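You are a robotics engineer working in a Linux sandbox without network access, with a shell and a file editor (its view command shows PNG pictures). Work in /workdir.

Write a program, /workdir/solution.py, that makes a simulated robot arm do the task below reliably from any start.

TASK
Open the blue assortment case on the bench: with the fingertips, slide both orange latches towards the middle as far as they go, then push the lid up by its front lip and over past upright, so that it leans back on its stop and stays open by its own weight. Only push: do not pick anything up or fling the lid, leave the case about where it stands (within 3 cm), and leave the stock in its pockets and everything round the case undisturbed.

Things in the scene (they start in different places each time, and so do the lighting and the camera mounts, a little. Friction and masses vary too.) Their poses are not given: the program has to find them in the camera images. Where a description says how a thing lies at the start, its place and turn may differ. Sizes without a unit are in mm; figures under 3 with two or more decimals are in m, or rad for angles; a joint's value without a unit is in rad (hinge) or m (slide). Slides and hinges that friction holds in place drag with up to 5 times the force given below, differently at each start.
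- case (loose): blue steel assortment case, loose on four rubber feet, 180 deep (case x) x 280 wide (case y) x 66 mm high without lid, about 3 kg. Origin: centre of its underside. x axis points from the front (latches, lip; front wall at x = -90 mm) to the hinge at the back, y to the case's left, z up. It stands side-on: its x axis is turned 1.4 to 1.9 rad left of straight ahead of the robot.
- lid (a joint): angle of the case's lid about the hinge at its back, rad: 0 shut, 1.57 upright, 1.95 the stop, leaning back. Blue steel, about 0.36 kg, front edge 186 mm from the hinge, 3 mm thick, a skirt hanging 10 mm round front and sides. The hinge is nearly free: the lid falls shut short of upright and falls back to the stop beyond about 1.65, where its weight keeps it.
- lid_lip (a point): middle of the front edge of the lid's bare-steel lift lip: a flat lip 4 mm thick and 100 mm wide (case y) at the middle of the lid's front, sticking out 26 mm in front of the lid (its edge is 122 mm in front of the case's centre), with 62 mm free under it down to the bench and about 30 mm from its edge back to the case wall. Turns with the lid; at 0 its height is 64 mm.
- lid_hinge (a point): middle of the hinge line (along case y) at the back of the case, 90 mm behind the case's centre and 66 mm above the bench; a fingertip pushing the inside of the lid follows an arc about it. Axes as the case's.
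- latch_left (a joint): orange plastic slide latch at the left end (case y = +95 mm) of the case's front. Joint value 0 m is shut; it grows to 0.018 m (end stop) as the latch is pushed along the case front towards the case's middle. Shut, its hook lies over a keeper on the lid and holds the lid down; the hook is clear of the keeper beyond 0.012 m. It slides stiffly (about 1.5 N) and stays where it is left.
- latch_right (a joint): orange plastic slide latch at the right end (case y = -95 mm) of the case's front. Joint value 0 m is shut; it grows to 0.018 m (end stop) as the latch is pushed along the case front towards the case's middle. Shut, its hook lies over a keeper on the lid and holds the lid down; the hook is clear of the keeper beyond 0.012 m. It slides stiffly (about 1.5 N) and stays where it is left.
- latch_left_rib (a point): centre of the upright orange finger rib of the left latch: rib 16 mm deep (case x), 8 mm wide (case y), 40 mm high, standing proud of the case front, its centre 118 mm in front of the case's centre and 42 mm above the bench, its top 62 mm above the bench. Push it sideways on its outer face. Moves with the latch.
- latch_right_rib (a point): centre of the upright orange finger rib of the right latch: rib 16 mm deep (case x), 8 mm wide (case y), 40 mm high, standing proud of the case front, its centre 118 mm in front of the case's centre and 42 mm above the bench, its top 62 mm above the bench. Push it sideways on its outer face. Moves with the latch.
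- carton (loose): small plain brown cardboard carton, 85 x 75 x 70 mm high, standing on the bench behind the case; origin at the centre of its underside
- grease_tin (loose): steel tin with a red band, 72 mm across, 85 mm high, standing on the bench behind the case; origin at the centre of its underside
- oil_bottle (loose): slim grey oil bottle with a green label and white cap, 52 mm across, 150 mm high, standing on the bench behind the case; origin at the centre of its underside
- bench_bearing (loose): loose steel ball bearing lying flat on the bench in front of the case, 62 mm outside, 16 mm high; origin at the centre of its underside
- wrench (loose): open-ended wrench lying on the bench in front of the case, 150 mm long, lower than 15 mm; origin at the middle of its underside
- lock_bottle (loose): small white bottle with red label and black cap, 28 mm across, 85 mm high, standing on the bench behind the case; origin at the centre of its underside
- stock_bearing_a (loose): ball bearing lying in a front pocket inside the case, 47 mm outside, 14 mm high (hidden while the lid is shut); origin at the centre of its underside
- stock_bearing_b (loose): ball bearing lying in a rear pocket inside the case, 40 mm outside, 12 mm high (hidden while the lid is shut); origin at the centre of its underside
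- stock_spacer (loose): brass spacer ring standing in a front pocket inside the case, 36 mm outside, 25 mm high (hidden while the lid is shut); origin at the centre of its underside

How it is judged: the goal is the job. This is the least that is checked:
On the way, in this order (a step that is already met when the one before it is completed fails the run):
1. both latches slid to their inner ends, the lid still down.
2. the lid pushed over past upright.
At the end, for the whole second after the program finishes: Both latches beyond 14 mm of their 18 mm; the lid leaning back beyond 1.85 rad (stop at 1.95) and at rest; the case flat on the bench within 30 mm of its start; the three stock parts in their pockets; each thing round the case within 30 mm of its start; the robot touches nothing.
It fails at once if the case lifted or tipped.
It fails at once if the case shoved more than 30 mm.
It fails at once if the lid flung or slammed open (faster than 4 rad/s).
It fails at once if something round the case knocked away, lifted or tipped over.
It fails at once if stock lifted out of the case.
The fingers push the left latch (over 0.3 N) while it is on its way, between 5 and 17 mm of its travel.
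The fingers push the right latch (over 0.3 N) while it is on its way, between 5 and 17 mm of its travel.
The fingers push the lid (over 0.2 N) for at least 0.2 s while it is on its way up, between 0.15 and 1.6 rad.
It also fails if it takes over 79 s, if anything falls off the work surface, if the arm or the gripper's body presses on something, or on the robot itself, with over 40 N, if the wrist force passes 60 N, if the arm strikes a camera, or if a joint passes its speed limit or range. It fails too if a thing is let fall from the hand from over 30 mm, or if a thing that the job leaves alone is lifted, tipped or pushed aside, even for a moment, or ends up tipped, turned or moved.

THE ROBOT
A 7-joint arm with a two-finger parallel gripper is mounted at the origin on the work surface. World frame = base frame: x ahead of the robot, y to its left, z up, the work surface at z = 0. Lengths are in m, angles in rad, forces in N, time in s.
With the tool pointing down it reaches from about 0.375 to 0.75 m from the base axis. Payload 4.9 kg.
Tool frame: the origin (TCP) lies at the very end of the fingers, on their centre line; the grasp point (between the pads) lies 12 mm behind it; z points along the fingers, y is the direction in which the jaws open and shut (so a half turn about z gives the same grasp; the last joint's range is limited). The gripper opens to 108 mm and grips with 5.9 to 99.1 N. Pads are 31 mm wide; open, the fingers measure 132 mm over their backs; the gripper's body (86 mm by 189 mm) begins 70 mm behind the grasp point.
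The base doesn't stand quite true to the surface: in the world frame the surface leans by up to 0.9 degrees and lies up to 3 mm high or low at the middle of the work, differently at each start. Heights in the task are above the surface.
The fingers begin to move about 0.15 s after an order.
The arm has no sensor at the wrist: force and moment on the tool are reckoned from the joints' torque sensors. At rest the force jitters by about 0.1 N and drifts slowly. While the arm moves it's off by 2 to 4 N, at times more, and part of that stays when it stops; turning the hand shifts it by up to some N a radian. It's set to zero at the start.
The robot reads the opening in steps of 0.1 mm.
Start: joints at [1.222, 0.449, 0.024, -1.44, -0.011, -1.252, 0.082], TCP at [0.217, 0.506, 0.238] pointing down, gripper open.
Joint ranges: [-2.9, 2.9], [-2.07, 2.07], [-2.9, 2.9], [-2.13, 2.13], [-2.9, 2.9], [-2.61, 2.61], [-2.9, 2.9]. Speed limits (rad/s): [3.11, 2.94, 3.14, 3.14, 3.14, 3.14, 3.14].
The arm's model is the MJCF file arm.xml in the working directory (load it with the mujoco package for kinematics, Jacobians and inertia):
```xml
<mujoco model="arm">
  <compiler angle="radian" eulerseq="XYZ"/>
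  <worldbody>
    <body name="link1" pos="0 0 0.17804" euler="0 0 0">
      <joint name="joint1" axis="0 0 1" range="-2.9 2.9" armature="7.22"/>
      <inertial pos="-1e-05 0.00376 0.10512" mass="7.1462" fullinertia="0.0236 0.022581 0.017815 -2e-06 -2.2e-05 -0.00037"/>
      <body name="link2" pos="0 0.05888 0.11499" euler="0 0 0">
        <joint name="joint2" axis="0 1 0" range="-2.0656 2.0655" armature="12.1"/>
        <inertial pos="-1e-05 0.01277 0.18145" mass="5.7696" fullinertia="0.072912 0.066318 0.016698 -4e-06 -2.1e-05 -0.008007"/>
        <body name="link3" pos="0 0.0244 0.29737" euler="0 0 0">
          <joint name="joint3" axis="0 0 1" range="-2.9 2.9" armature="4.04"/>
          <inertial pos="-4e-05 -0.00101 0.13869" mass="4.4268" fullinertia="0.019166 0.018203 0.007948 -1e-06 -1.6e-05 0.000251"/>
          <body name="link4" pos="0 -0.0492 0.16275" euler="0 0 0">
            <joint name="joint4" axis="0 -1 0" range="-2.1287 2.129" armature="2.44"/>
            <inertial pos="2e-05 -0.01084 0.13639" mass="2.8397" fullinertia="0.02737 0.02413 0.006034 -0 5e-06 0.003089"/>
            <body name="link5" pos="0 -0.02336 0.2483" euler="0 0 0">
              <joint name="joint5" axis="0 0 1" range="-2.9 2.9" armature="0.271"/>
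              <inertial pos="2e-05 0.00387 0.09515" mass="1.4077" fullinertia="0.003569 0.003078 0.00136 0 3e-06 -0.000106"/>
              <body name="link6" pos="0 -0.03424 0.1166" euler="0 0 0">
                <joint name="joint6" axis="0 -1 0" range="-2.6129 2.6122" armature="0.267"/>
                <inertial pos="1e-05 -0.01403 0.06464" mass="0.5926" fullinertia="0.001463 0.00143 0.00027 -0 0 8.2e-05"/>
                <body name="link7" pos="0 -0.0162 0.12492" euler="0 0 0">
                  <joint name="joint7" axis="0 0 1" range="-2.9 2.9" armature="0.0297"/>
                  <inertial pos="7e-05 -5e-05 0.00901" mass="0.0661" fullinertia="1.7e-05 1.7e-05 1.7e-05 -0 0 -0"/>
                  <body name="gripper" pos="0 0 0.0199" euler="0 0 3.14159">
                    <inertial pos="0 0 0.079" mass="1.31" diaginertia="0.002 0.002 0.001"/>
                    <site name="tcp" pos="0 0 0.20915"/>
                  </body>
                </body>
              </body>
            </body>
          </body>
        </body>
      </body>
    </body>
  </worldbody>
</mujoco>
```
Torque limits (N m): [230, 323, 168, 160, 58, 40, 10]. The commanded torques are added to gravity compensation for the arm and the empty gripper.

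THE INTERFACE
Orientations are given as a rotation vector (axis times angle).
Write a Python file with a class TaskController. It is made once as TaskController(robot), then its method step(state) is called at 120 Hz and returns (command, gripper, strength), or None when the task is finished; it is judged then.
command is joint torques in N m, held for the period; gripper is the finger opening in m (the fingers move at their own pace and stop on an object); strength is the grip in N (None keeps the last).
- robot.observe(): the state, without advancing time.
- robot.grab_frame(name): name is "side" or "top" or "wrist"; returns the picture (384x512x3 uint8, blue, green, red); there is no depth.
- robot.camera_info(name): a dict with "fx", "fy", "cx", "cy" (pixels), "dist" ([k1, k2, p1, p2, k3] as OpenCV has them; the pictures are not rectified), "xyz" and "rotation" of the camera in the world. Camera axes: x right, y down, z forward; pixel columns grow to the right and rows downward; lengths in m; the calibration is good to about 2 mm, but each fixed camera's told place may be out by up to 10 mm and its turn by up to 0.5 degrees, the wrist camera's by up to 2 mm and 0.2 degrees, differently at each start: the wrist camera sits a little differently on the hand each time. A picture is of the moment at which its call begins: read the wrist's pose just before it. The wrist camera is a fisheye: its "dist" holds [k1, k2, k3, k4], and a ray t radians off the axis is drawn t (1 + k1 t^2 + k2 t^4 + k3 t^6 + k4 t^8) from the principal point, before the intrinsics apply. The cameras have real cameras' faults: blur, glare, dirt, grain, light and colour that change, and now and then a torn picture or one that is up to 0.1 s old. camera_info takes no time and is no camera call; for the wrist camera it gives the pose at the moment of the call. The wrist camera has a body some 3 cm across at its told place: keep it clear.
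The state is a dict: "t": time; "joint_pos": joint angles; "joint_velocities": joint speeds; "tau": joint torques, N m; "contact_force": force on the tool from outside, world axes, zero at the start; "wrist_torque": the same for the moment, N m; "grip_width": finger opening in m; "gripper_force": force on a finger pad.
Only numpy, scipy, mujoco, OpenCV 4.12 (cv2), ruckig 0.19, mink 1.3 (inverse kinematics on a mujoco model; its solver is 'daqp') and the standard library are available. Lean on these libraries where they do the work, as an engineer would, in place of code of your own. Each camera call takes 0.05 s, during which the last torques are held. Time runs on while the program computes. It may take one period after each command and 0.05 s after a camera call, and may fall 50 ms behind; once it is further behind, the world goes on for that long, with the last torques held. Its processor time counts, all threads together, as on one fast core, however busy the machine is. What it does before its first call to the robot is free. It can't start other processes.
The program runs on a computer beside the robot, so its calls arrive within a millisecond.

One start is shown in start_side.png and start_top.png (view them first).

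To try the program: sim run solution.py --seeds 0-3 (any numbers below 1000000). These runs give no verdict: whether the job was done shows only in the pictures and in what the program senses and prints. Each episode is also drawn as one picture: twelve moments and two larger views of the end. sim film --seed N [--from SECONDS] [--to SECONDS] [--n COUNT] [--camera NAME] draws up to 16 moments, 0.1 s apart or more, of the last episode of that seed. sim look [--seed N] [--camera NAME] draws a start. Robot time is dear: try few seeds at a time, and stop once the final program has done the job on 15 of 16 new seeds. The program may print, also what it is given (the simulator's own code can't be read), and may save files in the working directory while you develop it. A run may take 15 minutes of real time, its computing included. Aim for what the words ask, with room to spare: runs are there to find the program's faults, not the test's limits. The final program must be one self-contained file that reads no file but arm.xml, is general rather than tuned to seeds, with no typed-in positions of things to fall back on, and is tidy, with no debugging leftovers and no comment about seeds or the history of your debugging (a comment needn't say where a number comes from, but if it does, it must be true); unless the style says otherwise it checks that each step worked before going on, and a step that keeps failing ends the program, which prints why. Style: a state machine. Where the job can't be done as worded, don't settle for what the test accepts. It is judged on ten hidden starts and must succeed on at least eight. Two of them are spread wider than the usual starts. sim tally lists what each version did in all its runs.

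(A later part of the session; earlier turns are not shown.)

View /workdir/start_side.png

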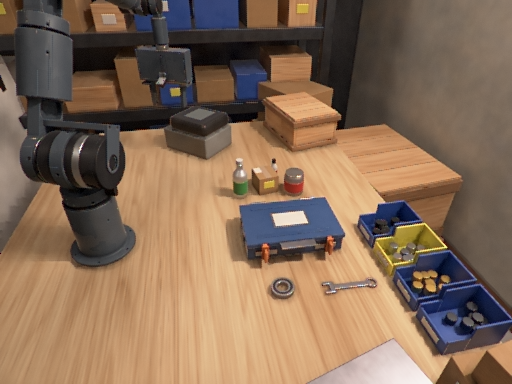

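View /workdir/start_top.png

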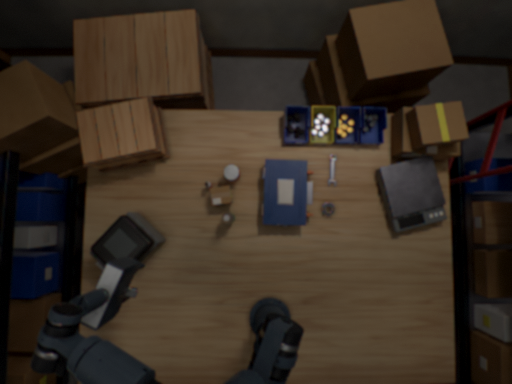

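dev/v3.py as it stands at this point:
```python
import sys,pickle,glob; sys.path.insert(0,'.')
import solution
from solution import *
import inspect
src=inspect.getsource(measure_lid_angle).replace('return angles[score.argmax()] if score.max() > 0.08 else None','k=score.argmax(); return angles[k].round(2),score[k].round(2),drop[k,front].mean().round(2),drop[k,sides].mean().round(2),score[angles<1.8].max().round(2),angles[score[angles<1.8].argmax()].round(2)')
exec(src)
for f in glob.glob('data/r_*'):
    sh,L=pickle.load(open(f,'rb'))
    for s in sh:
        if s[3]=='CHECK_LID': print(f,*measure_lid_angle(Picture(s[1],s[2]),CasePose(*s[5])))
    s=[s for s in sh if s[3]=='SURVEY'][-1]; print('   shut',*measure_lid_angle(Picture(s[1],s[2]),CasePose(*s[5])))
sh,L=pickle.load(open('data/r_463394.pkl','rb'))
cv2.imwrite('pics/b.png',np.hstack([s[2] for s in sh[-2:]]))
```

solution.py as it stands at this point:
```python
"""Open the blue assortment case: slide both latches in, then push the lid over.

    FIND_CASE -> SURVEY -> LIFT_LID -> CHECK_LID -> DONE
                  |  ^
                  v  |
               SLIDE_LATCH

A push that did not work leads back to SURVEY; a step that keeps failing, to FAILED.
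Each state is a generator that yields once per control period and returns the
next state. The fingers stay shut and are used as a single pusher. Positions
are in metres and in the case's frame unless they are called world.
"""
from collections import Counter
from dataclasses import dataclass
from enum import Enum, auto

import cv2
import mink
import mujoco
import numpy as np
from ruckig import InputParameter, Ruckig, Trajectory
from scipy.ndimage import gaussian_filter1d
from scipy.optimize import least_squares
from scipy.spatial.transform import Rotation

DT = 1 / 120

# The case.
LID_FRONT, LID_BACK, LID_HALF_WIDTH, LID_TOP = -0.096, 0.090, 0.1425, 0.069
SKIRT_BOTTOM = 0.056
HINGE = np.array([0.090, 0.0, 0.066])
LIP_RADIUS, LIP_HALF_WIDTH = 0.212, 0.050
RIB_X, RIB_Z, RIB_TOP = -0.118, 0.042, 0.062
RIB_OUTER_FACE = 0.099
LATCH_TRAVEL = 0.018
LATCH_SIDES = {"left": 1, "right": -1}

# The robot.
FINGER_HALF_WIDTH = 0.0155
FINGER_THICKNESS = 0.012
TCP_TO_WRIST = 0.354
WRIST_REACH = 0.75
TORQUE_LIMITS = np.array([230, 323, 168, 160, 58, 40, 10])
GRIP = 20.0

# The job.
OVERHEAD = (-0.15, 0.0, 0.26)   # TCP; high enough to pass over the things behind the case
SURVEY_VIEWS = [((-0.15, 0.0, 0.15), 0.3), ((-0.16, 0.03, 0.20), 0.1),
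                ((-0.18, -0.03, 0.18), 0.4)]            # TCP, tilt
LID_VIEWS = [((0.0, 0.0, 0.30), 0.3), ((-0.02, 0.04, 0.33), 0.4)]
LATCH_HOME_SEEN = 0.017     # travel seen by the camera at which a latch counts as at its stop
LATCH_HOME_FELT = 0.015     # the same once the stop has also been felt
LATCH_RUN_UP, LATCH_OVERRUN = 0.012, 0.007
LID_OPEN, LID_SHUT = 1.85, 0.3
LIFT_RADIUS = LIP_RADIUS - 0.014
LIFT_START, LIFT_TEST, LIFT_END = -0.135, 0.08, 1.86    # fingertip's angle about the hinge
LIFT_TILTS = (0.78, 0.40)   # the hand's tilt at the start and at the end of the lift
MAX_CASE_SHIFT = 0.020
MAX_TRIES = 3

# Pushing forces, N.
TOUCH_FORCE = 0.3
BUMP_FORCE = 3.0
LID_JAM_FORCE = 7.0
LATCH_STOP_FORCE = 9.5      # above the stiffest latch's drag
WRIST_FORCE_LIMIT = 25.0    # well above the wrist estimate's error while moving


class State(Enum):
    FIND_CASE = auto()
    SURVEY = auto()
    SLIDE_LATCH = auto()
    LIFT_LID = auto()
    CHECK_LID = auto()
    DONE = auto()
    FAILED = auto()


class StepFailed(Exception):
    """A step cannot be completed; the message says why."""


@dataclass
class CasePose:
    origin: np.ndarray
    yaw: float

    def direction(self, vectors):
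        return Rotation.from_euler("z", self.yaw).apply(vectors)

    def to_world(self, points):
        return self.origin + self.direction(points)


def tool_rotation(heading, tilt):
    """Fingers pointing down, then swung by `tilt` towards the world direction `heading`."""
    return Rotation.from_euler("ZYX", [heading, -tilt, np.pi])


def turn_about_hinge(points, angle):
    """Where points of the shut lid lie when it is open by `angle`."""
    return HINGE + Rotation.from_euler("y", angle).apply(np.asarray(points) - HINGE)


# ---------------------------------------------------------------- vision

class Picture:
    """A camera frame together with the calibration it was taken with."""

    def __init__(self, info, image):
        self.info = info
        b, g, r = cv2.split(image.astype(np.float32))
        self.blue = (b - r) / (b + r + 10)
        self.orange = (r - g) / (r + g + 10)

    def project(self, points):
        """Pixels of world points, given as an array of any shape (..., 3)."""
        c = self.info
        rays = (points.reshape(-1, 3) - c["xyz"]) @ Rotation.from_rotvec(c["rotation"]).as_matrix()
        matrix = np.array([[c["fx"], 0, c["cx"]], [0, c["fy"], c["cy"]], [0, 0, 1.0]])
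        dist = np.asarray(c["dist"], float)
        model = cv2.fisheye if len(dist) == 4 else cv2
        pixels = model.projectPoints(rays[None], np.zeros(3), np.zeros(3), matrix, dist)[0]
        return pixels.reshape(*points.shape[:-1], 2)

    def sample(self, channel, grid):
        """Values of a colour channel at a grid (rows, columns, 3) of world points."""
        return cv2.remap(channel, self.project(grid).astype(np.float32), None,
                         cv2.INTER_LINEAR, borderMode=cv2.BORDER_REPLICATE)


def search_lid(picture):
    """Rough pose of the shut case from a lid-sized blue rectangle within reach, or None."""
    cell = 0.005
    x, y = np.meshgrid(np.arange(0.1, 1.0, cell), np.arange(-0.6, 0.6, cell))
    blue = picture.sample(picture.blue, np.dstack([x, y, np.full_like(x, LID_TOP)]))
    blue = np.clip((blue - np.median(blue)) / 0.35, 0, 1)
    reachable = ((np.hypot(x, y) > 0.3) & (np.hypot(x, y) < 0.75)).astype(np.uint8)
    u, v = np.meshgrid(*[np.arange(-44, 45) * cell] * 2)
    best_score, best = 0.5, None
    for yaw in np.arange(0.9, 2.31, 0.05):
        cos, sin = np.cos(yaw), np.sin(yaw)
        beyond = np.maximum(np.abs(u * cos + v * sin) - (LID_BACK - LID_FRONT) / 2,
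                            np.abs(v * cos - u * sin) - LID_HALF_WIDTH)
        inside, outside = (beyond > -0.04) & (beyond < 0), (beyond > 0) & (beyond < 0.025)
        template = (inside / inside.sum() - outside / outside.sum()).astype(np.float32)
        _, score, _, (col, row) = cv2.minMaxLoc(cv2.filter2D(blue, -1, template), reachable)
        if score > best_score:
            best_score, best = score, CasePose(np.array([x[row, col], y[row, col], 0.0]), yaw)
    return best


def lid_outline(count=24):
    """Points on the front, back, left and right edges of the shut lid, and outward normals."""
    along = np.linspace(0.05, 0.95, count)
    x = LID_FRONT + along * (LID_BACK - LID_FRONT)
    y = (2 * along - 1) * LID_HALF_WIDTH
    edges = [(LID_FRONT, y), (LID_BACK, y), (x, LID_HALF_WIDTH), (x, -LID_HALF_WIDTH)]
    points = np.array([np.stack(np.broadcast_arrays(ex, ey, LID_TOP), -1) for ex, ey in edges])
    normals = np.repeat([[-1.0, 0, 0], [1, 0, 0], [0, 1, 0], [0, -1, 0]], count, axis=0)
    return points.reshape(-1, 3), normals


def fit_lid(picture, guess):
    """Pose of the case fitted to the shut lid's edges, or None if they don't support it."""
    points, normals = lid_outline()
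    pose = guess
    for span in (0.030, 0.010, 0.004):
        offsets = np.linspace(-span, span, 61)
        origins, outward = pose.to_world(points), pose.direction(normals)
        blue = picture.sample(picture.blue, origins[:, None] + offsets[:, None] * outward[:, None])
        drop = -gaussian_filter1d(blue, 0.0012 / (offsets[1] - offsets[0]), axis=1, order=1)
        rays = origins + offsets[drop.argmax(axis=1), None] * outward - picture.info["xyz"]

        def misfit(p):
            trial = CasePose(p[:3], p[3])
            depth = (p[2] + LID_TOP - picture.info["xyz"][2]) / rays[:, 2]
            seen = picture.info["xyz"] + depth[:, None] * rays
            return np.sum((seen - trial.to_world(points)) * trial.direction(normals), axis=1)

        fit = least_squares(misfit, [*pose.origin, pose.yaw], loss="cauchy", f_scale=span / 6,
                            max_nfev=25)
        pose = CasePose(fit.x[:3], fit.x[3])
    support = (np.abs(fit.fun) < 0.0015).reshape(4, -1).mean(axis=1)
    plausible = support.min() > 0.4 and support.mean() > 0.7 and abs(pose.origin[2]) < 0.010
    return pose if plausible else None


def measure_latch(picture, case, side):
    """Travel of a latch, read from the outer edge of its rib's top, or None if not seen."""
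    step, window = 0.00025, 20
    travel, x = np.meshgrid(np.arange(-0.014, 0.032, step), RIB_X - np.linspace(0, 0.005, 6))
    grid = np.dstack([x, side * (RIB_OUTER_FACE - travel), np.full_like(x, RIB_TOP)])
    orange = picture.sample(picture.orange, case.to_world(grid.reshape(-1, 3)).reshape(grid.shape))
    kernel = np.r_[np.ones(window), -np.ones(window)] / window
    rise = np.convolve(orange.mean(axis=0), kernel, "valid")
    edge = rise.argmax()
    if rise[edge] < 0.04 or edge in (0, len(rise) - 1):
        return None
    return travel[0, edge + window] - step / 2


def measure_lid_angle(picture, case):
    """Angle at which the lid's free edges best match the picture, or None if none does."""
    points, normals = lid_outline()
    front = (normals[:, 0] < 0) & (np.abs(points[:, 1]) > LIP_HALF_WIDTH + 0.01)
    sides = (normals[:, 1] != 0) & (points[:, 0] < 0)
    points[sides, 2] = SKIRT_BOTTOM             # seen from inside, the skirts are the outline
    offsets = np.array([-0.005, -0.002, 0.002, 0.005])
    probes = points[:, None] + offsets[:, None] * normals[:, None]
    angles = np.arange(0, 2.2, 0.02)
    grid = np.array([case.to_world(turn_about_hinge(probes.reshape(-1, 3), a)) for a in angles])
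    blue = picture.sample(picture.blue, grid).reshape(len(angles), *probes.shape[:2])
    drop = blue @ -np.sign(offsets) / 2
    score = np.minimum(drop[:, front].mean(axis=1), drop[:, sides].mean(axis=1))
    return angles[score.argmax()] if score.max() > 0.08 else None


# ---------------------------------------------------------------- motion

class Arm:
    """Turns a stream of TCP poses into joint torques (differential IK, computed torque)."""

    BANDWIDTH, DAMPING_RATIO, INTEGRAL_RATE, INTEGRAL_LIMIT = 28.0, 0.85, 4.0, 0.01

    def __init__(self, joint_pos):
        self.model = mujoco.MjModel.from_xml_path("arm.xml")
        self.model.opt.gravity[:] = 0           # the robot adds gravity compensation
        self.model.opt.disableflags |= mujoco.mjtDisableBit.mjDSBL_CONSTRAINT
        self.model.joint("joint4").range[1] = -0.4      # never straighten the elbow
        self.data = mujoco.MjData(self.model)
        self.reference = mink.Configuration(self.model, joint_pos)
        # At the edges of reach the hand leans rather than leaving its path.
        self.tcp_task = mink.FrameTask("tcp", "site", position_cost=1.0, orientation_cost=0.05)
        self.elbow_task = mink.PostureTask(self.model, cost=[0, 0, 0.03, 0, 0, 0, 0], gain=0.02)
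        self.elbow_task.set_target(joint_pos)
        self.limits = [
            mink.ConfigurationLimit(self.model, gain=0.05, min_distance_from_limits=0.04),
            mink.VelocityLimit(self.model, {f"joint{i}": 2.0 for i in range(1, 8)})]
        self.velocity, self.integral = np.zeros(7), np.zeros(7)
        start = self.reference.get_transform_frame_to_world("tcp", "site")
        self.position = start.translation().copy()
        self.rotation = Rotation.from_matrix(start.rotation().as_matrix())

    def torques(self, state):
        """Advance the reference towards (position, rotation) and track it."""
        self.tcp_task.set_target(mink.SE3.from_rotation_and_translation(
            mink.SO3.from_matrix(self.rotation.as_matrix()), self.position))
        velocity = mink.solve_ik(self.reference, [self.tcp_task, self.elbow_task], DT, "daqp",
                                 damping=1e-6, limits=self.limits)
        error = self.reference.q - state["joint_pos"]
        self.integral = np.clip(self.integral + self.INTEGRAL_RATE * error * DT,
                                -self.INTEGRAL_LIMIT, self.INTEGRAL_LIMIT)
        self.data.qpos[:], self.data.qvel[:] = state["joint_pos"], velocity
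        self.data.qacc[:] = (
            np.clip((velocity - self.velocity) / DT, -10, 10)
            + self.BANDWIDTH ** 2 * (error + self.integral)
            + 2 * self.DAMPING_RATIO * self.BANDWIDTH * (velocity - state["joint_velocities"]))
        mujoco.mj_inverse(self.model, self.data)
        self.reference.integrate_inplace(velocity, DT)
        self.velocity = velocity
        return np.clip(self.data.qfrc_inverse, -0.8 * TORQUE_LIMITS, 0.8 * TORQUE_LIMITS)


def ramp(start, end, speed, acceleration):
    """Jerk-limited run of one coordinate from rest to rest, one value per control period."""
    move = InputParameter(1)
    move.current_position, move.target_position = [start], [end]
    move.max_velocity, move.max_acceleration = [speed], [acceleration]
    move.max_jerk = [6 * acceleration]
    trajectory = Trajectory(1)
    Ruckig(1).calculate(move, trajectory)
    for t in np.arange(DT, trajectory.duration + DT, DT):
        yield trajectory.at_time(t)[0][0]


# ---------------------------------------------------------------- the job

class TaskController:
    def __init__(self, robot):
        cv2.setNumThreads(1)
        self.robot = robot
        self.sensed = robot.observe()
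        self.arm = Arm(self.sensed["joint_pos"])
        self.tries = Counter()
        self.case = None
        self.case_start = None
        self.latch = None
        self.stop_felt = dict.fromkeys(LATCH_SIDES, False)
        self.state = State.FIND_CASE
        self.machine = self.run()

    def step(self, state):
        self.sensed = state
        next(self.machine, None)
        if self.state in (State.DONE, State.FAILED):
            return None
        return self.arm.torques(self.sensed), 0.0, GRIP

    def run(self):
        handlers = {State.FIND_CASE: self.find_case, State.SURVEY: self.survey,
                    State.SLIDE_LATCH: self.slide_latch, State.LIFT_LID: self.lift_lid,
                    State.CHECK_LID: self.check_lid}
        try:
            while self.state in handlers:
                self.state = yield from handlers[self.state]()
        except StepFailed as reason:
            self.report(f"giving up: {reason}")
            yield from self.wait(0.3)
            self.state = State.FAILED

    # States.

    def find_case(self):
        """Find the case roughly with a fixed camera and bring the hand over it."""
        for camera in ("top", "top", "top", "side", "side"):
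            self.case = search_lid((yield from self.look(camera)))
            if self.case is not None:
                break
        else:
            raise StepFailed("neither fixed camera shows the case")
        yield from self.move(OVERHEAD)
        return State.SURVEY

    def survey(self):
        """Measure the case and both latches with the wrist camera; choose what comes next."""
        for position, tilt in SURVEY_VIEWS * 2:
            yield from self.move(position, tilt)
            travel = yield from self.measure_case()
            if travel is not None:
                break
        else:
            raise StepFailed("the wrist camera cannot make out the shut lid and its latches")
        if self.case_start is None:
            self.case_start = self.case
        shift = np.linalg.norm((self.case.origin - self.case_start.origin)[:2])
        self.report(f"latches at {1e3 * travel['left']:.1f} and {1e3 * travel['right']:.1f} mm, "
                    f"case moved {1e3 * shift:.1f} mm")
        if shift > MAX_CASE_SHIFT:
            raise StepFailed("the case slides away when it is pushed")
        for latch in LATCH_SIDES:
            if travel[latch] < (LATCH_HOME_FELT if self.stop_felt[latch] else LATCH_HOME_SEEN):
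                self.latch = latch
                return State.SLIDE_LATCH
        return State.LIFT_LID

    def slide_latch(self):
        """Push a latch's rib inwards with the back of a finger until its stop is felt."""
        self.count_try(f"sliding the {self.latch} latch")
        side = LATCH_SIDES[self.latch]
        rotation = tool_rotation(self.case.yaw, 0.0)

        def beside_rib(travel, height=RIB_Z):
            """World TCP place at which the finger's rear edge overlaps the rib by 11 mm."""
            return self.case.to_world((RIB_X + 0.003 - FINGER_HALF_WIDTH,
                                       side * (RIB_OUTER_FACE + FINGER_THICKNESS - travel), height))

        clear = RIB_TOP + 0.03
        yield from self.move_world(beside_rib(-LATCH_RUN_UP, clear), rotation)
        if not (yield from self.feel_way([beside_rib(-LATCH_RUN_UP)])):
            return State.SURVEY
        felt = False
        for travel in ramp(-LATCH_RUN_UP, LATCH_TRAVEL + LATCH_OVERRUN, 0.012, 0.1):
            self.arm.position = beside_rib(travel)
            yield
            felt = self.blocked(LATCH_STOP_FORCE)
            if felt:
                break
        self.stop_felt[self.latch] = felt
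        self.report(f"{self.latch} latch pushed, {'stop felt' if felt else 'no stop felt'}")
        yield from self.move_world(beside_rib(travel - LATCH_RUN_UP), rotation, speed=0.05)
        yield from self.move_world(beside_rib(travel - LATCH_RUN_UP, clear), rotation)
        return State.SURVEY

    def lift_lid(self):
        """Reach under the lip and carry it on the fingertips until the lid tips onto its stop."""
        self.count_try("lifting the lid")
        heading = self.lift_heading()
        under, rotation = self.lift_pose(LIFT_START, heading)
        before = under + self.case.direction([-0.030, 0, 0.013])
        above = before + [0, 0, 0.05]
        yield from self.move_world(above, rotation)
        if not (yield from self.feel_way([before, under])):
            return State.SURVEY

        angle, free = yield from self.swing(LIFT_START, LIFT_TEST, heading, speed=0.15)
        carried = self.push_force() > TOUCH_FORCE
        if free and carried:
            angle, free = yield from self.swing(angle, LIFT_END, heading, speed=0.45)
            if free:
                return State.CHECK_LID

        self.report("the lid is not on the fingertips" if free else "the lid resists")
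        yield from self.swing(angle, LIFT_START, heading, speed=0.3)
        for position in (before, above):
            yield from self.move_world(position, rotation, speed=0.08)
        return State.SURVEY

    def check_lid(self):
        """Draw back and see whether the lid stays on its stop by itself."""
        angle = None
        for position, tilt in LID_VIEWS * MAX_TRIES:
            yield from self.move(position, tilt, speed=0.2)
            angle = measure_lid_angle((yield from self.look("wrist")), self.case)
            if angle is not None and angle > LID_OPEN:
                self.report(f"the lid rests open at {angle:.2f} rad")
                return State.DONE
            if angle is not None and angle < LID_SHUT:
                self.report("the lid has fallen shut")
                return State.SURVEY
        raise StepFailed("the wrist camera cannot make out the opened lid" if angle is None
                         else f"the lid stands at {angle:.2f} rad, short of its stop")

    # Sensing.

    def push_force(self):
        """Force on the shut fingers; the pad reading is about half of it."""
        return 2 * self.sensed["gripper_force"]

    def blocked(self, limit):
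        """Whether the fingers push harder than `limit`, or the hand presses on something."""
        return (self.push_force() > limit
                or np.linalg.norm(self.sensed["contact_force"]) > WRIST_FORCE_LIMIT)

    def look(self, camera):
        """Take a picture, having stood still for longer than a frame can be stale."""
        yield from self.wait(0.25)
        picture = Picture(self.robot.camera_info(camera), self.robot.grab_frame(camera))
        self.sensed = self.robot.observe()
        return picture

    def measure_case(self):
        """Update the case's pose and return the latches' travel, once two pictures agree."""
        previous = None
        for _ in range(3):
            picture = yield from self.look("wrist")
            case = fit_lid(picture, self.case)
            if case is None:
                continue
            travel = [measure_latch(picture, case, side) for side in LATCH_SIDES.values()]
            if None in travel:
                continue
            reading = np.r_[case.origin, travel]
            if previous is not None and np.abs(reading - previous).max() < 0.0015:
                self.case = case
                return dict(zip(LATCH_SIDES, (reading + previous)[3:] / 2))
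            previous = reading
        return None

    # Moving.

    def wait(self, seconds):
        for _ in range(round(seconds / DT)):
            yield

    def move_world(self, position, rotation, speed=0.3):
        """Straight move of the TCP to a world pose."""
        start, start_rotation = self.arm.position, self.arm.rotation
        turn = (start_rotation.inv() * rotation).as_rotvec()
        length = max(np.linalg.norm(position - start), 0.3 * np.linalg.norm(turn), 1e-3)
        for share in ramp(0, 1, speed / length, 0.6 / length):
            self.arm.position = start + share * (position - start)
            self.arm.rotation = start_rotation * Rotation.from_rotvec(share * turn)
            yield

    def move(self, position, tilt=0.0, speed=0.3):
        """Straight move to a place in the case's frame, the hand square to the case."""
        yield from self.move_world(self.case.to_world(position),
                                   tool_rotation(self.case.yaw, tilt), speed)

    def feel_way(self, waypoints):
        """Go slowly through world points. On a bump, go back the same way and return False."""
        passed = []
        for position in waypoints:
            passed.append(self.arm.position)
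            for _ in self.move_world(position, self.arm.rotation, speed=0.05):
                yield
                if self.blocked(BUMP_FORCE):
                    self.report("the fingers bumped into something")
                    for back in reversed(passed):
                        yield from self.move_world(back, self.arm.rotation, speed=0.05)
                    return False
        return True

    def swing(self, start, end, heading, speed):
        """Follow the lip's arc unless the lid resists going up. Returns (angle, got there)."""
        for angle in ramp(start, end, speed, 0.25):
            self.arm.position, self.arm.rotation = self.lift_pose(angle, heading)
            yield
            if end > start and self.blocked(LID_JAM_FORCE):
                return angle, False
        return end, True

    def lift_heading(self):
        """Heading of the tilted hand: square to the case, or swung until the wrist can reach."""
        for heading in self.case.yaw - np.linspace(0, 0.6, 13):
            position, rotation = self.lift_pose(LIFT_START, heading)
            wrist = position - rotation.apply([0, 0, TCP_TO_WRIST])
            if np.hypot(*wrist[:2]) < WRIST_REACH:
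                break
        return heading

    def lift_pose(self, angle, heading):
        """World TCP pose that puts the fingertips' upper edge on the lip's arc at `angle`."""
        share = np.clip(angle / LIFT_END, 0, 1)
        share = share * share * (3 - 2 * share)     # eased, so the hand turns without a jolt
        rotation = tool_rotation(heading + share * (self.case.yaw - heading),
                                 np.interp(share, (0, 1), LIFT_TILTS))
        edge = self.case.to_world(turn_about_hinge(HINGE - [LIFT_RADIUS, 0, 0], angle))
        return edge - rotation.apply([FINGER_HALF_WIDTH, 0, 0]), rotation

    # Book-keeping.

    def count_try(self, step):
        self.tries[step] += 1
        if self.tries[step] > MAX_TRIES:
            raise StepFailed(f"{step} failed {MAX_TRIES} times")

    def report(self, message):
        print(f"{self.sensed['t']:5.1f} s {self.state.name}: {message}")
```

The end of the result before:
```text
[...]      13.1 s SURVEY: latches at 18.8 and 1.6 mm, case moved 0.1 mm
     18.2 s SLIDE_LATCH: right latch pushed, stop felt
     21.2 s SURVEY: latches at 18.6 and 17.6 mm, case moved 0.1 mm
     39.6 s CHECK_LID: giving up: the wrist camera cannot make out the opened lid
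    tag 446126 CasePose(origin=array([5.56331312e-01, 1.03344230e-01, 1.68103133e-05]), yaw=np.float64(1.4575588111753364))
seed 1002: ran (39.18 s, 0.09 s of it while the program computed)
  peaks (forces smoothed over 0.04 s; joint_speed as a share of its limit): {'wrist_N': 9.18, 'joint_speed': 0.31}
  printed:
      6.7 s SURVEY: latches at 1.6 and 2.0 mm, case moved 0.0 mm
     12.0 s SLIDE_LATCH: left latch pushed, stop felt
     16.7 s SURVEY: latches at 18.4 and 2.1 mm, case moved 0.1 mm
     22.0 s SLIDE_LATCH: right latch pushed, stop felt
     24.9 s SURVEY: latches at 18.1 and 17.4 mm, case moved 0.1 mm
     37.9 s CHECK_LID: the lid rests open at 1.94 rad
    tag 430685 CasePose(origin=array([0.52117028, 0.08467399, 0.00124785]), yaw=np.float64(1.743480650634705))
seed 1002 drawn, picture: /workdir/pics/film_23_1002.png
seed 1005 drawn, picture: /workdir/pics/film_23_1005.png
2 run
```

```bash
cd /workdir; python3 dev/v3.py | grep -A1 446126; cat > dev/v4.py <<'E'
import sys,pickle,glob,inspect; sys.path.insert(0,'.')
from solution import *
exec(inspect.getsource(fit_lid).replace('return pose if plausible else None','return pose,support'))
exec(inspect.getsource(measure_latch).replace('    if rise[edge]','    return round(1e3*travel[0,edge+window],1),round(float(rise[edge]),2)\n    if rise[edge]'))
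for f in sorted(glob.glob('data/r_*')):
    sh,L=pickle.load(open(f,'rb')); print(f)
    for s in sh:
        if s[3]=='SURVEY':
            P=Picture(s[1],s[2]); p,su=fit_lid(P,CasePose(*s[5])); print('  ',round(s[4],1),(p.origin*1e3).round(1),round(p.yaw,3),su.round(2),*[v for k in (1,-1) for v in measure_latch(P,p,k)])
E
python3 dev/v4.py; python3 - <<'E'
import pickle,cv2,numpy as np
from solution import *
a=pickle.load(open('data/r_446126.pkl','rb'))[0]; b=pickle.load(open('data/r_430685.pkl','rb'))[0]
S=[a[-2],a[-1],b[1]]
cv2.imwrite('pics/b.png',np.vstack([np.hstack([s[2] for s in S]),np.hstack([cv2.cvtColor(np.clip(128+250*Picture(s[1],s[2]).blue,0,255).astype(np.uint8),cv2.COLOR_GRAY2BGR) for s in S])]))
E
```

View /workdir/pics/b.png

```text
data/r_446126.pkl 2.04 0.03 0.03 0.09 0.02 0.16
data/r_446126.pkl 2.02 0.03 0.03 0.03 0.01 0.82
data/r_446126.pkl 2.04 0.03 0.03 0.09 0.02 0.2
data/r_446126.pkl 2.02 0.03 0.03 0.03 0.01 0.82
data/r_446126.pkl 2.04 0.03 0.03 0.09 0.02 0.18
data/r_446126.pkl 2.02 0.03 0.03 0.03 0.01 0.82
   shut 0.08 0.35 0.35 0.39 0.35 0.08
data/r_400188.pkl
   4.8 [601.5  12.9   2.2] 1.321 [1.   0.83 1.   1.  ] 1.8 0.15 3.3 0.12
   5.1 [601.5  12.9   2.2] 1.321 [1.   0.83 1.   1.  ] 1.8 0.15 3.0 0.11
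   9.3 [601.6  12.9   1.9] 1.322 [1.   0.88 1.   1.  ] 2.0 0.15 3.0 0.12
   9.6 [601.6  12.9   2. ] 1.322 [1.   0.88 1.   1.  ] 2.0 0.15 3.3 0.13
   17.6 [601.5  12.9   2.2] 1.321 [1.   0.83 1.   1.  ] 18.0 0.14 3.0 0.11
   17.9 [601.5  12.9   2.2] 1.321 [1.   0.83 1.   1.  ] 18.0 0.13 3.0 0.11
   25.8 [601.5  12.9   2.2] 1.321 [1.   0.88 1.   1.  ] 18.0 0.14 3.3 0.11
   26.1 [601.5  12.9   2.2] 1.321 [1.   0.83 1.   1.  ] 18.0 0.13 3.3 0.11
   34.0 [601.5  12.9   2.2] 1.321 [1.   0.88 1.   1.  ] 18.0 0.14 18.8 0.1
   34.3 [601.5  12.9   2.2] 1.321 [1.   0.88 1.   1.  ] 18.3 0.14 19.0 0.1
data/r_422051.pkl
   4.7 [535.8  18.5  -1.6] 1.474 [1.   0.71 1.   1.  ] 0.0 0.16 3.0 0.14
   5.0 [535.8  18.5  -1.6] 1.474 [1.   0.71 1.   1.  ] -0.2 0.15 3.0 0.14
   12.9 [535.8  18.6  -1.6] 1.475 [1.   0.75 1.   1.  ] 16.8 0.12 2.8 0.13
   13.2 [535.8  18.6  -1.6] 1.475 [1.   0.71 1.   1.  ] 16.8 0.11 2.8 0.14
   21.0 [535.8  18.5  -1.6] 1.474 [1.   0.71 1.   1.  ] 17.0 0.12 18.0 0.13
   21.3 [535.8  18.5  -1.7] 1.474 [1.   0.71 1.   1.  ] 16.8 0.11 17.8 0.12
data/r_424581.pkl
   4.8 [544.5   7.2  -2.1] 1.539 [1.   0.83 1.   1.  ] 2.3 0.13 4.0 0.14
   5.1 [544.4   7.1  -2. ] 1.539 [1.   0.83 1.   1.  ] 2.3 0.12 3.8 0.14
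   13.2 [544.4   7.2  -2. ] 1.538 [1.   0.83 1.   1.  ] 19.0 0.12 4.0 0.14
   13.5 [544.4   7.2  -2. ] 1.538 [1.   0.83 1.   1.  ] 19.0 0.13 4.0 0.15
   21.3 [544.5   7.2  -2. ] 1.538 [1.   0.83 1.   1.  ] 19.0 0.12 18.8 0.15
   21.6 [544.4   7.2  -2. ] 1.538 [1.   0.83 1.   1.  ] 18.8 0.13 18.8 0.14
data/r_425267.pkl
   4.6 [610.   80.4  -0.9] 1.292 [1.   0.96 1.   1.  ] 4.3 0.16 1.8 0.16
   4.9 [610.1  80.4  -0.9] 1.292 [1.   0.92 1.   1.  ] 3.3 0.16 2.0 0.16
   12.8 [610.1  80.5  -1. ] 1.292 [1.   0.96 1.   1.  ] 18.0 0.14 1.8 0.16
   13.1 [610.1  80.5  -1. ] 1.292 [1.   0.92 1.   1.  ] 17.8 0.15 2.0 0.16
   21.0 [610.1  80.5  -1.1] 1.291 [1.   0.96 1.   1.  ] 18.3 0.16 18.5 0.17
   21.3 [610.1  80.5  -1.1] 1.291 [1.   0.92 1.   1.  ] 18.3 0.14 18.3 0.17
data/r_425606.pkl
   5.0 [ 5.823e+02 -6.000e+01  5.000e-01] 1.427 [1. 1. 1. 1.] 2.5 0.17 2.5 0.17
   5.3 [582.3 -60.    0.6] 1.427 [1. 1. 1. 1.] 2.5 0.18 2.5 0.18
   13.2 [582.3 -60.    0.6] 1.427 [1. 1. 1. 1.] 19.3 0.17 2.5 0.18
   13.5 [582.3 -60.    0.6] 1.427 [1. 1. 1. 1.] 19.0 0.17 2.5 0.18
   21.3 [582.3 -60.    0.6] 1.427 [0.96 1.   1.   1.  ] 19.3 0.16 17.5 0.16
   21.6 [582.3 -60.1   0.6] 1.427 [1. 1. 1. 1.] 19.0 0.16 17.8 0.15
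data/r_430685.pkl
   4.6 [521.2  84.6   1.1] 1.742 [1. 1. 1. 1.] 1.5 0.13 4.8 0.09
   4.9 [521.2  84.6   1.1] 1.742 [1. 1. 1. 1.] 1.3 0.14 1.3 0.09
   5.2 [521.2  84.6   1.1] 1.742 [1. 1. 1. 1.] 1.3 0.13 4.8 0.08
   6.3 [521.2  84.6   1.4] 1.745 [1.   0.96 1.   1.  ] 1.8 0.12 2.0 0.09
   6.6 [521.2  84.6   1.4] 1.745 [1.   0.96 1.   1.  ] 1.8 0.12 2.3 0.09
   14.6 [521.2  84.7   1.2] 1.742 [1. 1. 1. 1.] 18.0 0.12 1.5 0.09
   14.9 [521.2  84.7   1.2] 1.742 [1. 1. 1. 1.] 18.3 0.12 5.0 0.09
   15.2 [521.2  84.7   1.2] 1.743 [1. 1. 1. 1.] 18.3 0.11 1.8 0.09
   16.3 [521.2  84.7   1.5] 1.745 [1. 1. 1. 1.] 18.5 0.12 2.3 0.1
   16.6 [521.2  84.7   1.5] 1.745 [1. 1. 1. 1.] 18.5 0.12 2.3 0.09
   24.6 [521.1  84.7   1.2] 1.743 [1. 1. 1. 1.] 18.3 0.11 17.5 0.1
   24.9 [521.2  84.7   1.2] 1.743 [1. 1. 1. 1.] 18.3 0.11 17.5 0.1
data/r_435667.pkl
   5.0 [531.5 -88.2   1.5] 1.344 [1.   0.83 1.   1.  ] 1.5 0.12 1.0 0.12
   5.3 [531.5 -88.2   1.5] 1.344 [1.   0.88 1.   1.  ] 1.3 0.12 1.0 0.11
   13.4 [531.4 -88.2   1.5] 1.344 [1.   0.92 1.   1.  ] 18.3 0.11 1.3 0.12
   13.7 [531.4 -88.2   1.5] 1.344 [1.   0.96 1.   1.  ] 18.3 0.11 1.3 0.11
   21.5 [531.4 -88.2   1.4] 1.344 [1.   0.88 1.   1.  ] 18.5 0.11 18.3 0.1
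   21.8 [531.4 -88.2   1.4] 1.344 [1.   0.92 1.   1.  ] 18.0 0.11 18.3 0.1
data/r_446126.pkl
   4.5 [556.3 103.2   0. ] 1.457 [1.   0.83 1.   1.  ] 0.5 0.13 2.0 0.13
   4.8 [556.3 103.3  -0. ] 1.457 [1.   0.83 1.   1.  ] 0.8 0.13 1.8 0.13
   12.7 [556.3 103.4  -0. ] 1.458 [0.96 0.83 1.   1.  ] 19.0 0.12 1.8 0.13
   13.0 [556.3 103.3   0. ] 1.458 [0.96 0.83 1.   1.  ] 18.8 0.12 1.8 0.13
   20.8 [556.3 103.4  -0. ] 1.458 [0.96 0.83 1.   1.  ] 18.8 0.12 17.8 0.11
   21.1 [556.3 103.3   0. ] 1.458 [0.96 0.83 1.   1.  ] 18.8 0.12 17.8 0.11
data/r_463394.pkl
   5.0 [566.4 -53.8   2.2] 1.519 [0.96 1.   1.   1.  ] 5.0 0.1 0.3 0.13
   5.3 [566.4 -53.7   2.2] 1.52 [1. 1. 1. 1.] 5.3 0.11 0.5 0.15
   13.3 [566.4 -53.9   2.2] 1.518 [1. 1. 1. 1.] 20.0 0.11 0.8 0.13
   13.7 [566.5 -53.8   2.2] 1.519 [1. 1. 1. 1.] 19.8 0.1 0.8 0.14
   21.4 [566.5 -53.8   2.3] 1.519 [1. 1. 1. 1.] 19.8 0.11 17.5 0.13
   21.8 [566.5 -53.8   2.1] 1.519 [1. 1. 1. 1.] 20.0 0.09 17.5 0.13
```

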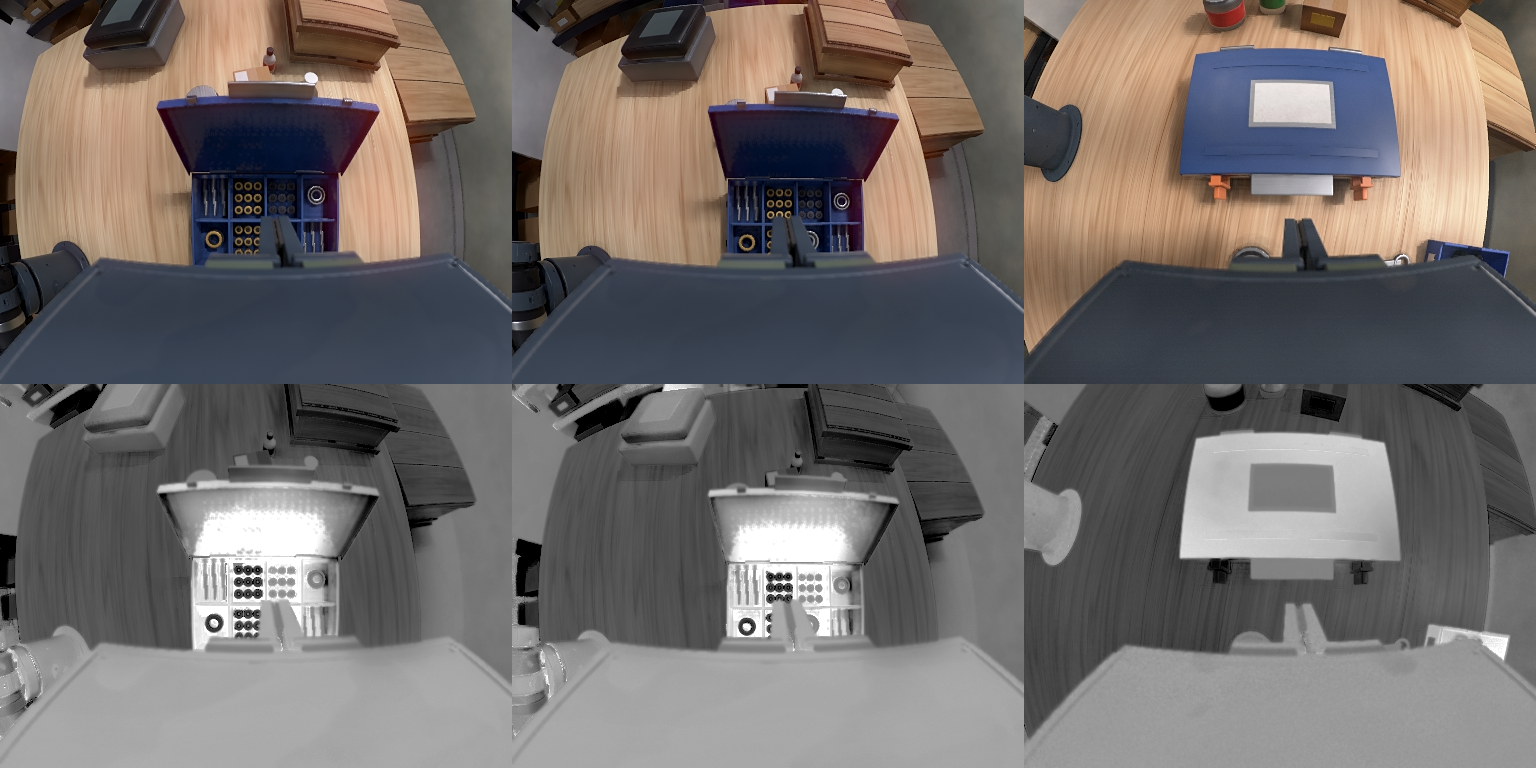

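```bash
cd /workdir; cat > dev/v5.py <<'E'
import sys,pickle,glob,inspect; sys.path.insert(0,'.')
from solution import *
exec(inspect.getsource(fit_lid).replace('return pose if plausible else None','return pose,support'))
exec(inspect.getsource(measure_latch).replace('    if rise[edge]','    return round(1e3*travel[0,edge+window],1),round(float(rise[edge]),2)\n    if rise[edge]'))
exec(inspect.getsource(measure_lid_angle).replace('return angles[score.argmax()] if score.max() > 0.08 else None','k=score.argmax(); return "%.2f %.2f (%.2f)"%(angles[k],score[k],score[abs(angles-angles[k])>.15].max())'))
exec(inspect.getsource(search_lid).replace('return best\n','return best,best_score\n').replace('0.5, None','0., None'))
def pic(s,mode):
    P=Picture(s[1],s[2]); b,g,r=cv2.split(s[2].astype(np.float32))
    if mode==1: P.blue=1.5*(b-g)/(b+g+10); P.orange=(r-g)/(r+g).mean()
    if mode==2: P.blue=(b-r)/((b+r)/2+(b+r).mean()/2); P.orange=(r-g)/((r+g)/2+(r+g).mean()/2)
    return P
for f in sorted(glob.glob('data/r_*')):
    sh,L=pickle.load(open(f,'rb')); print(f)
    for m in (0,1,2):
        o=[];la=[]
        for s in sh:
            if s[3]=='SURVEY':
                P=pic(s,m); p,su=fit_lid(P,CasePose(*s[5])); o.append([*(p.origin*1e3),su.min(),*measure_latch(P,p,1),*measure_latch(P,p,-1)])
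            if s[3]=='CHECK_LID': la.append(measure_lid_angle(pic(s,m),CasePose(*s[5])))
        o=np.array(o); print(' ',m,'top %.2f'%search_lid(pic(sh[0],m))[1],o[:,:3].mean(0).round(1),o[:,3].min().round(2),o[:,[5,7]].min(0),la[:2],o[-2:,4],o[:,6])
E
python3 dev/v5.py
```

```text
data/r_400188.pkl
  0 top 0.81 [601.5  12.9   2.1] 0.83 [0.13 0.1 ] ['1.92 0.13 (0.01)'] [18.  18.3] [ 3.3  3.   3.   3.3  3.   3.   3.3  3.3 18.8 19. ]
  1 top 0.81 [601.5  12.8   2.6] 0.83 [0.2  0.17] ['1.94 0.35 (0.00)'] [19. 19.] [ 3.3  3.3  3.   3.3  3.3  3.3  3.3  3.3 20.  20. ]
  2 top 0.77 [601.6  13.2   2. ] 0.96 [0.17 0.14] ['1.92 0.15 (0.01)'] [18.5 18.5] [ 3.   3.   3.   3.   3.   3.   3.3  3.3 19.3 19.3]
data/r_422051.pkl
  0 top 0.84 [535.8  18.5  -1.6] 0.71 [0.11 0.12] ['1.94 0.36 (0.01)'] [17.  16.8] [ 3.   3.   2.8  2.8 18.  17.8]
  1 top 0.82 [535.8  18.3  -1.1] 0.67 [0.24 0.26] ['1.94 0.34 (0.01)'] [18.5 18.5] [ 4.3  4.5  4.3  4.3 19.5 19.5]
  2 top 0.81 [535.8  18.8  -1.6] 0.75 [0.18 0.19] ['1.94 0.33 (0.01)'] [17.8 17.8] [ 3.8  4.   4.   3.8 19.  19.3]
data/r_424581.pkl
  0 top 0.83 [544.4   7.2  -2. ] 0.83 [0.12 0.14] ['1.92 0.26 (0.02)'] [19.  18.8] [ 4.   3.8  4.   4.  18.8 18.8]
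  1 top 0.82 [544.4   7.   -1.5] 0.83 [0.19 0.19] ['1.92 0.24 (0.01)'] [19.5 19.3] [ 4.5  4.3  4.5  4.5 19.3 19.3]
  2 top 0.81 [544.4   7.2  -1.8] 0.83 [0.16 0.17] ['1.94 0.25 (0.02)'] [19. 19.] [ 4.3  4.   4.3  4.3 19.  19. ]
data/r_425267.pkl
  0 top 0.83 [610.1  80.5  -1. ] 0.92 [0.14 0.16] ['1.94 0.42 (0.02)'] [18.3 18.3] [ 1.8  2.   1.8  2.  18.5 18.3]
  1 top 0.82 [ 6.10e+02  8.02e+01 -2.00e-01] 0.83 [0.31 0.3 ] ['1.94 0.42 (0.02)'] [19.5 19.5] [ 3.   3.   3.   3.  19.5 19.5]
  2 top 0.82 [610.2  80.7  -0.9] 0.96 [0.22 0.23] ['1.94 0.42 (0.01)'] [19.  19.3] [ 2.5  2.3  2.3  2.3 19.  18.8]
data/r_425606.pkl
  0 top 0.82 [582.3 -60.    0.6] 0.96 [0.16 0.15] ['1.94 0.41 (0.02)'] [19.3 19. ] [ 2.5  2.5  2.5  2.5 17.5 17.8]
  1 top 0.80 [582.3 -60.2   1.1] 1.0 [0.24 0.26] ['1.96 0.35 (0.02)'] [18.8 18.8] [ 3.   3.   3.   3.  18.3 18.5]
  2 top 0.80 [582.3 -59.9   0.7] 1.0 [0.19 0.2 ] ['1.94 0.42 (0.02)'] [19. 19.] [ 2.8  2.5  2.5  2.5 17.8 17.8]
data/r_430685.pkl
  0 top 0.78 [521.2  84.6   1.3] 0.96 [0.11 0.08] ['1.94 0.37 (0.00)'] [18.3 18.3] [ 4.8  1.3  4.8  2.   2.3  1.5  5.   1.8  2.3  2.3 17.5 17.5]
  1 top 0.77 [521.2  84.4   1.9] 1.0 [0.23 0.13] ['1.96 0.32 (0.00)'] [19.8 19.8] [ 1.5  1.5  1.5  2.   2.   1.8  2.   2.   2.3  2.  17.8 17.8]
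  2 top 0.77 [521.2  84.8   1.2] 1.0 [0.17 0.1 ] ['1.94 0.36 (0.02)'] [19. 19.] [ 1.3  1.3  1.3  2.   2.   1.8  2.   1.8  2.   2.  17.5 17.5]
data/r_435667.pkl
  0 top 0.81 [531.4 -88.2   1.5] 0.83 [0.11 0.1 ] ['1.92 0.29 (0.01)'] [18.5 18. ] [ 1.   1.   1.3  1.3 18.3 18.3]
  1 top 0.80 [531.3 -88.4   2.1] 0.83 [0.16 0.17] ['1.92 0.31 (0.01)'] [19. 19.] [ 2.   2.   2.3  2.3 19.3 19.3]
  2 top 0.79 [531.5 -88.    1.5] 0.92 [0.14 0.14] ['1.94 0.25 (0.02)'] [19.  18.5] [ 1.5  1.5  1.8  1.8 18.8 18.8]
data/r_446126.pkl
  0 top 0.74 [556.3 103.3   0. ] 0.83 [0.12 0.11] ['2.04 0.03 (0.02)', '2.02 0.03 (0.02)'] [18.8 18.8] [ 2.   1.8  1.8  1.8 17.8 17.8]
  1 top 0.78 [5.563e+02 1.031e+02 5.000e-01] 0.67 [0.21 0.19] ['1.94 0.35 (0.02)', '1.94 0.36 (0.01)'] [20. 20.] [ 2.5  2.5  2.5  2.5 19.  18.8]
  2 top 0.79 [5.563e+02 1.035e+02 2.000e-01] 0.88 [0.17 0.16] ['2.04 0.04 (0.01)', '1.92 0.06 (0.01)'] [19.3 19.5] [ 2.3  2.3  2.   2.  18.5 18.3]
data/r_463394.pkl
  0 top 0.80 [566.4 -53.8   2.2] 0.96 [0.09 0.13] ['1.94 0.29 (0.01)', '1.94 0.36 (0.01)'] [19.8 20. ] [ 0.3  0.5  0.8  0.8 17.5 17.5]
  1 top 0.78 [566.4 -53.9   2.6] 0.88 [0.14 0.18] ['1.94 0.25 (0.01)', '1.94 0.33 (0.01)'] [19.8 19.8] [ 0.8  1.   1.   1.  18.  18.3]
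  2 top 0.76 [566.4 -53.8   2.4] 0.96 [0.12 0.16] ['1.94 0.30 (0.01)', '1.94 0.34 (0.02)'] [19.8 20. ] [ 0.5  0.8  0.8  1.  17.8 17.8]
```

```bash
cd /workdir; python3 - <<'E'
s=open('solution.py').read()
def rep(a,b):
    global s
    assert s.count(a)==1,a
    s=s.replace(a,b)
rep('''        self.blue = (b - r) / (b + r + 10)
        self.orange = (r - g) / (r + g + 10)
''','''        # Blue is taken against green because bloom from the bench reddens dark edges.
        self.blue = 1.5 * (b - g) / (b + g + 10)
        # Orange is only partly scaled by local brightness, which keeps glossy tops visible.
        self.orange = 2 * (r - g) / (r + g + np.mean(r + g) + 10)
''')
rep('np.abs(reading - previous).max() < 0.0015','np.abs(reading - previous).max() < 0.002')
open('solution.py','w').write(s)
E
python3 - <<'E'
import pickle,glob
from solution import *
for f in sorted(glob.glob('data/p0_*')):
    d=pickle.load(open(f,'rb')); print([search_lid(Picture(*d[n])) for n in ('top','side')])
E
sim run solution.py --seeds 2000-2007
```

```text
[CasePose(origin=array([0.535, 0.01 , 0.   ]), yaw=np.float64(1.4500000000000006)), CasePose(origin=array([0.535, 0.005, 0.   ]), yaw=np.float64(1.5000000000000004))]
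[CasePose(origin=array([0.55 , 0.005, 0.   ]), yaw=np.float64(1.5500000000000007)), None]
[CasePose(origin=array([ 0.54, -0.09,  0.  ]), yaw=np.float64(1.3500000000000005)), CasePose(origin=array([ 0.53, -0.09,  0.  ]), yaw=np.float64(1.3500000000000005))]
[CasePose(origin=array([0.555, 0.085, 0.   ]), yaw=np.float64(1.4500000000000006)), CasePose(origin=array([0.56, 0.06, 0.  ]), yaw=np.float64(1.4000000000000004))]
seed 2000: ran (35.59 s, 0.09 s of it while the program computed)
  peaks (forces smoothed over 0.04 s; joint_speed as a share of its limit): {'wrist_N': 9.33, 'joint_speed': 0.3}
  printed:
      4.9 s SURVEY: latches at 1.5 and 2.1 mm, case moved 0.0 mm
     10.4 s SLIDE_LATCH: left latch pushed, stop felt
     13.3 s SURVEY: latches at 18.5 and 2.0 mm, case moved 0.0 mm
     18.4 s SLIDE_LATCH: right latch pushed, stop felt
     21.4 s SURVEY: latches at 18.4 and 17.6 mm, case moved 0.1 mm
     34.3 s CHECK_LID: the lid rests open at 1.96 rad
seed 2001: ran (35.58 s, 0.1 s of it while the program computed)
  peaks (forces smoothed over 0.04 s; joint_speed as a share of its limit): {'wrist_N': 9.03, 'joint_speed': 0.34}
  printed:
      5.1 s SURVEY: latches at 1.4 and 2.1 mm, case moved 0.0 mm
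     10.5 s SLIDE_LATCH: left latch pushed, stop felt
     13.4 s SURVEY: latches at 18.9 and 1.9 mm, case moved 0.1 mm
     18.4 s SLIDE_LATCH: right latch pushed, stop felt
     21.3 s SURVEY: latches at 18.8 and 17.6 mm, case moved 0.1 mm
     34.3 s CHECK_LID: the lid rests open at 1.96 rad
seed 2002: ran (36.47 s, 0.32 s of it while the program computed)
  peaks (forces smoothed over 0.04 s; joint_speed as a share of its limit): {'wrist_N': 9.13, 'joint_speed': 0.39}
  printed:
      6.0 s SURVEY: latches at 0.9 and 2.0 mm, case moved 0.0 mm
     11.3 s SLIDE_LATCH: left latch pushed, stop felt
     14.2 s SURVEY: latches at 18.6 and 2.1 mm, case moved 0.0 mm
     19.3 s SLIDE_LATCH: right latch pushed, stop felt
     22.2 s SURVEY: latches at 18.6 and 17.9 mm, case moved 0.1 mm
     35.2 s CHECK_LID: the lid rests open at 1.94 rad
seed 2003: ran (35.73 s, 0.1 s of it while the program computed)
  peaks (forces smoothed over 0.04 s; joint_speed as a share of its limit): {'wrist_N': 10.34, 'joint_speed': 0.3}
  printed:
      5.2 s SURVEY: latches at -0.1 and 2.9 mm, case moved 0.0 mm
     10.5 s SLIDE_LATCH: left latch pushed, stop felt
     13.4 s SURVEY: latches at 17.6 and 2.9 mm, case moved 0.1 mm
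     18.6 s SLIDE_LATCH: right latch pushed, stop felt
     21.5 s SURVEY: latches at 17.6 and 18.5 mm, case moved 0.0 mm
     34.4 s CHECK_LID: the lid rests open at 1.94 rad
seed 2004: ran (35.98 s, 0.07 s of it while the program computed)
  peaks (forces smoothed over 0.04 s; joint_speed as a share of its limit): {'wrist_N': 9.52, 'joint_speed': 0.29}
  printed:
      5.3 s SURVEY: latches at 2.4 and 2.0 mm, case moved 0.0 mm
     10.8 s SLIDE_LATCH: left latch pushed, stop felt
     13.8 s SURVEY: latches at 19.1 and 2.1 mm, case moved 0.2 mm
     18.8 s SLIDE_LATCH: right latch pushed, stop felt
     21.8 s SURVEY: latches at 19.5 and 18.4 mm, case moved 0.2 mm
     34.7 s CHECK_LID: the lid rests open at 1.94 rad
seed 2005: ran (35.69 s, 0.07 s of it while the program computed)
  peaks (forces smoothed over 0.04 s; joint_speed as a share of its limit): {'wrist_N': 10.85, 'joint_speed': 0.27}
  printed:
      5.1 s SURVEY: latches at 1.6 and 4.4 mm, case moved 0.0 mm
     10.2 s SLIDE_LATCH: left latch pushed, stop felt
     13.2 s SURVEY: latches at 19.1 and 4.6 mm, case moved 0.0 mm
     18.5 s SLIDE_LATCH: right latch pushed, stop felt
     21.5 s SURVEY: latches at 19.1 and 19.9 mm, case moved 0.1 mm
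     34.4 s CHECK_LID: the lid rests open at 1.94 rad
seed 2006: ran (35.43 s, 0.09 s of it while the program computed)
  peaks (forces smoothed over 0.04 s; joint_speed as a share of its limit): {'wrist_N': 10.36, 'joint_speed': 0.27}
  printed:
      4.9 s SURVEY: latches at 2.1 and 2.4 mm, case moved 0.0 mm
     10.2 s SLIDE_LATCH: left latch pushed, stop felt
     13.2 s SURVEY: latches at 18.6 and 2.5 mm, case moved 0.3 mm
     18.3 s SLIDE_LATCH: right latch pushed, stop felt
     21.2 s SURVEY: latches at 18.1 and 18.5 mm, case moved 0.2 mm
     34.1 s CHECK_LID: the lid rests open at 1.94 rad
seed 2007: ran (35.5 s, 0.09 s of it while the program computed)
  peaks (forces smoothed over 0.04 s; joint_speed as a share of its limit): {'wrist_N': 9.47, 'joint_speed': 0.34}
  printed:
      4.8 s SURVEY: latches at 2.1 and 4.3 mm, case moved 0.0 mm
     10.0 s SLIDE_LATCH: left latch pushed, stop felt
     12.9 s SURVEY: latches at 18.9 and 3.9 mm, case moved 0.1 mm
     18.3 s SLIDE_LATCH: right latch pushed, stop felt
     21.3 s SURVEY: latches at 18.6 and 19.1 mm, case moved 0.1 mm
     34.2 s CHECK_LID: the lid rests open at 1.94 rad
seed 2000 drawn, picture: /workdir/pics/film_31_2000.png
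seed 2001 drawn, picture: /workdir/pics/film_31_2001.png
seed 2002 drawn, picture: /workdir/pics/film_31_2002.png
seed 2003 drawn, picture: /workdir/pics/film_31_2003.png
seed 2004 drawn, picture: /workdir/pics/film_31_2004.png
seed 2005 drawn, picture: /workdir/pics/film_31_2005.png
seed 2006 drawn, picture: /workdir/pics/film_31_2006.png
seed 2007 drawn, picture: /workdir/pics/film_31_2007.png
8 run
```

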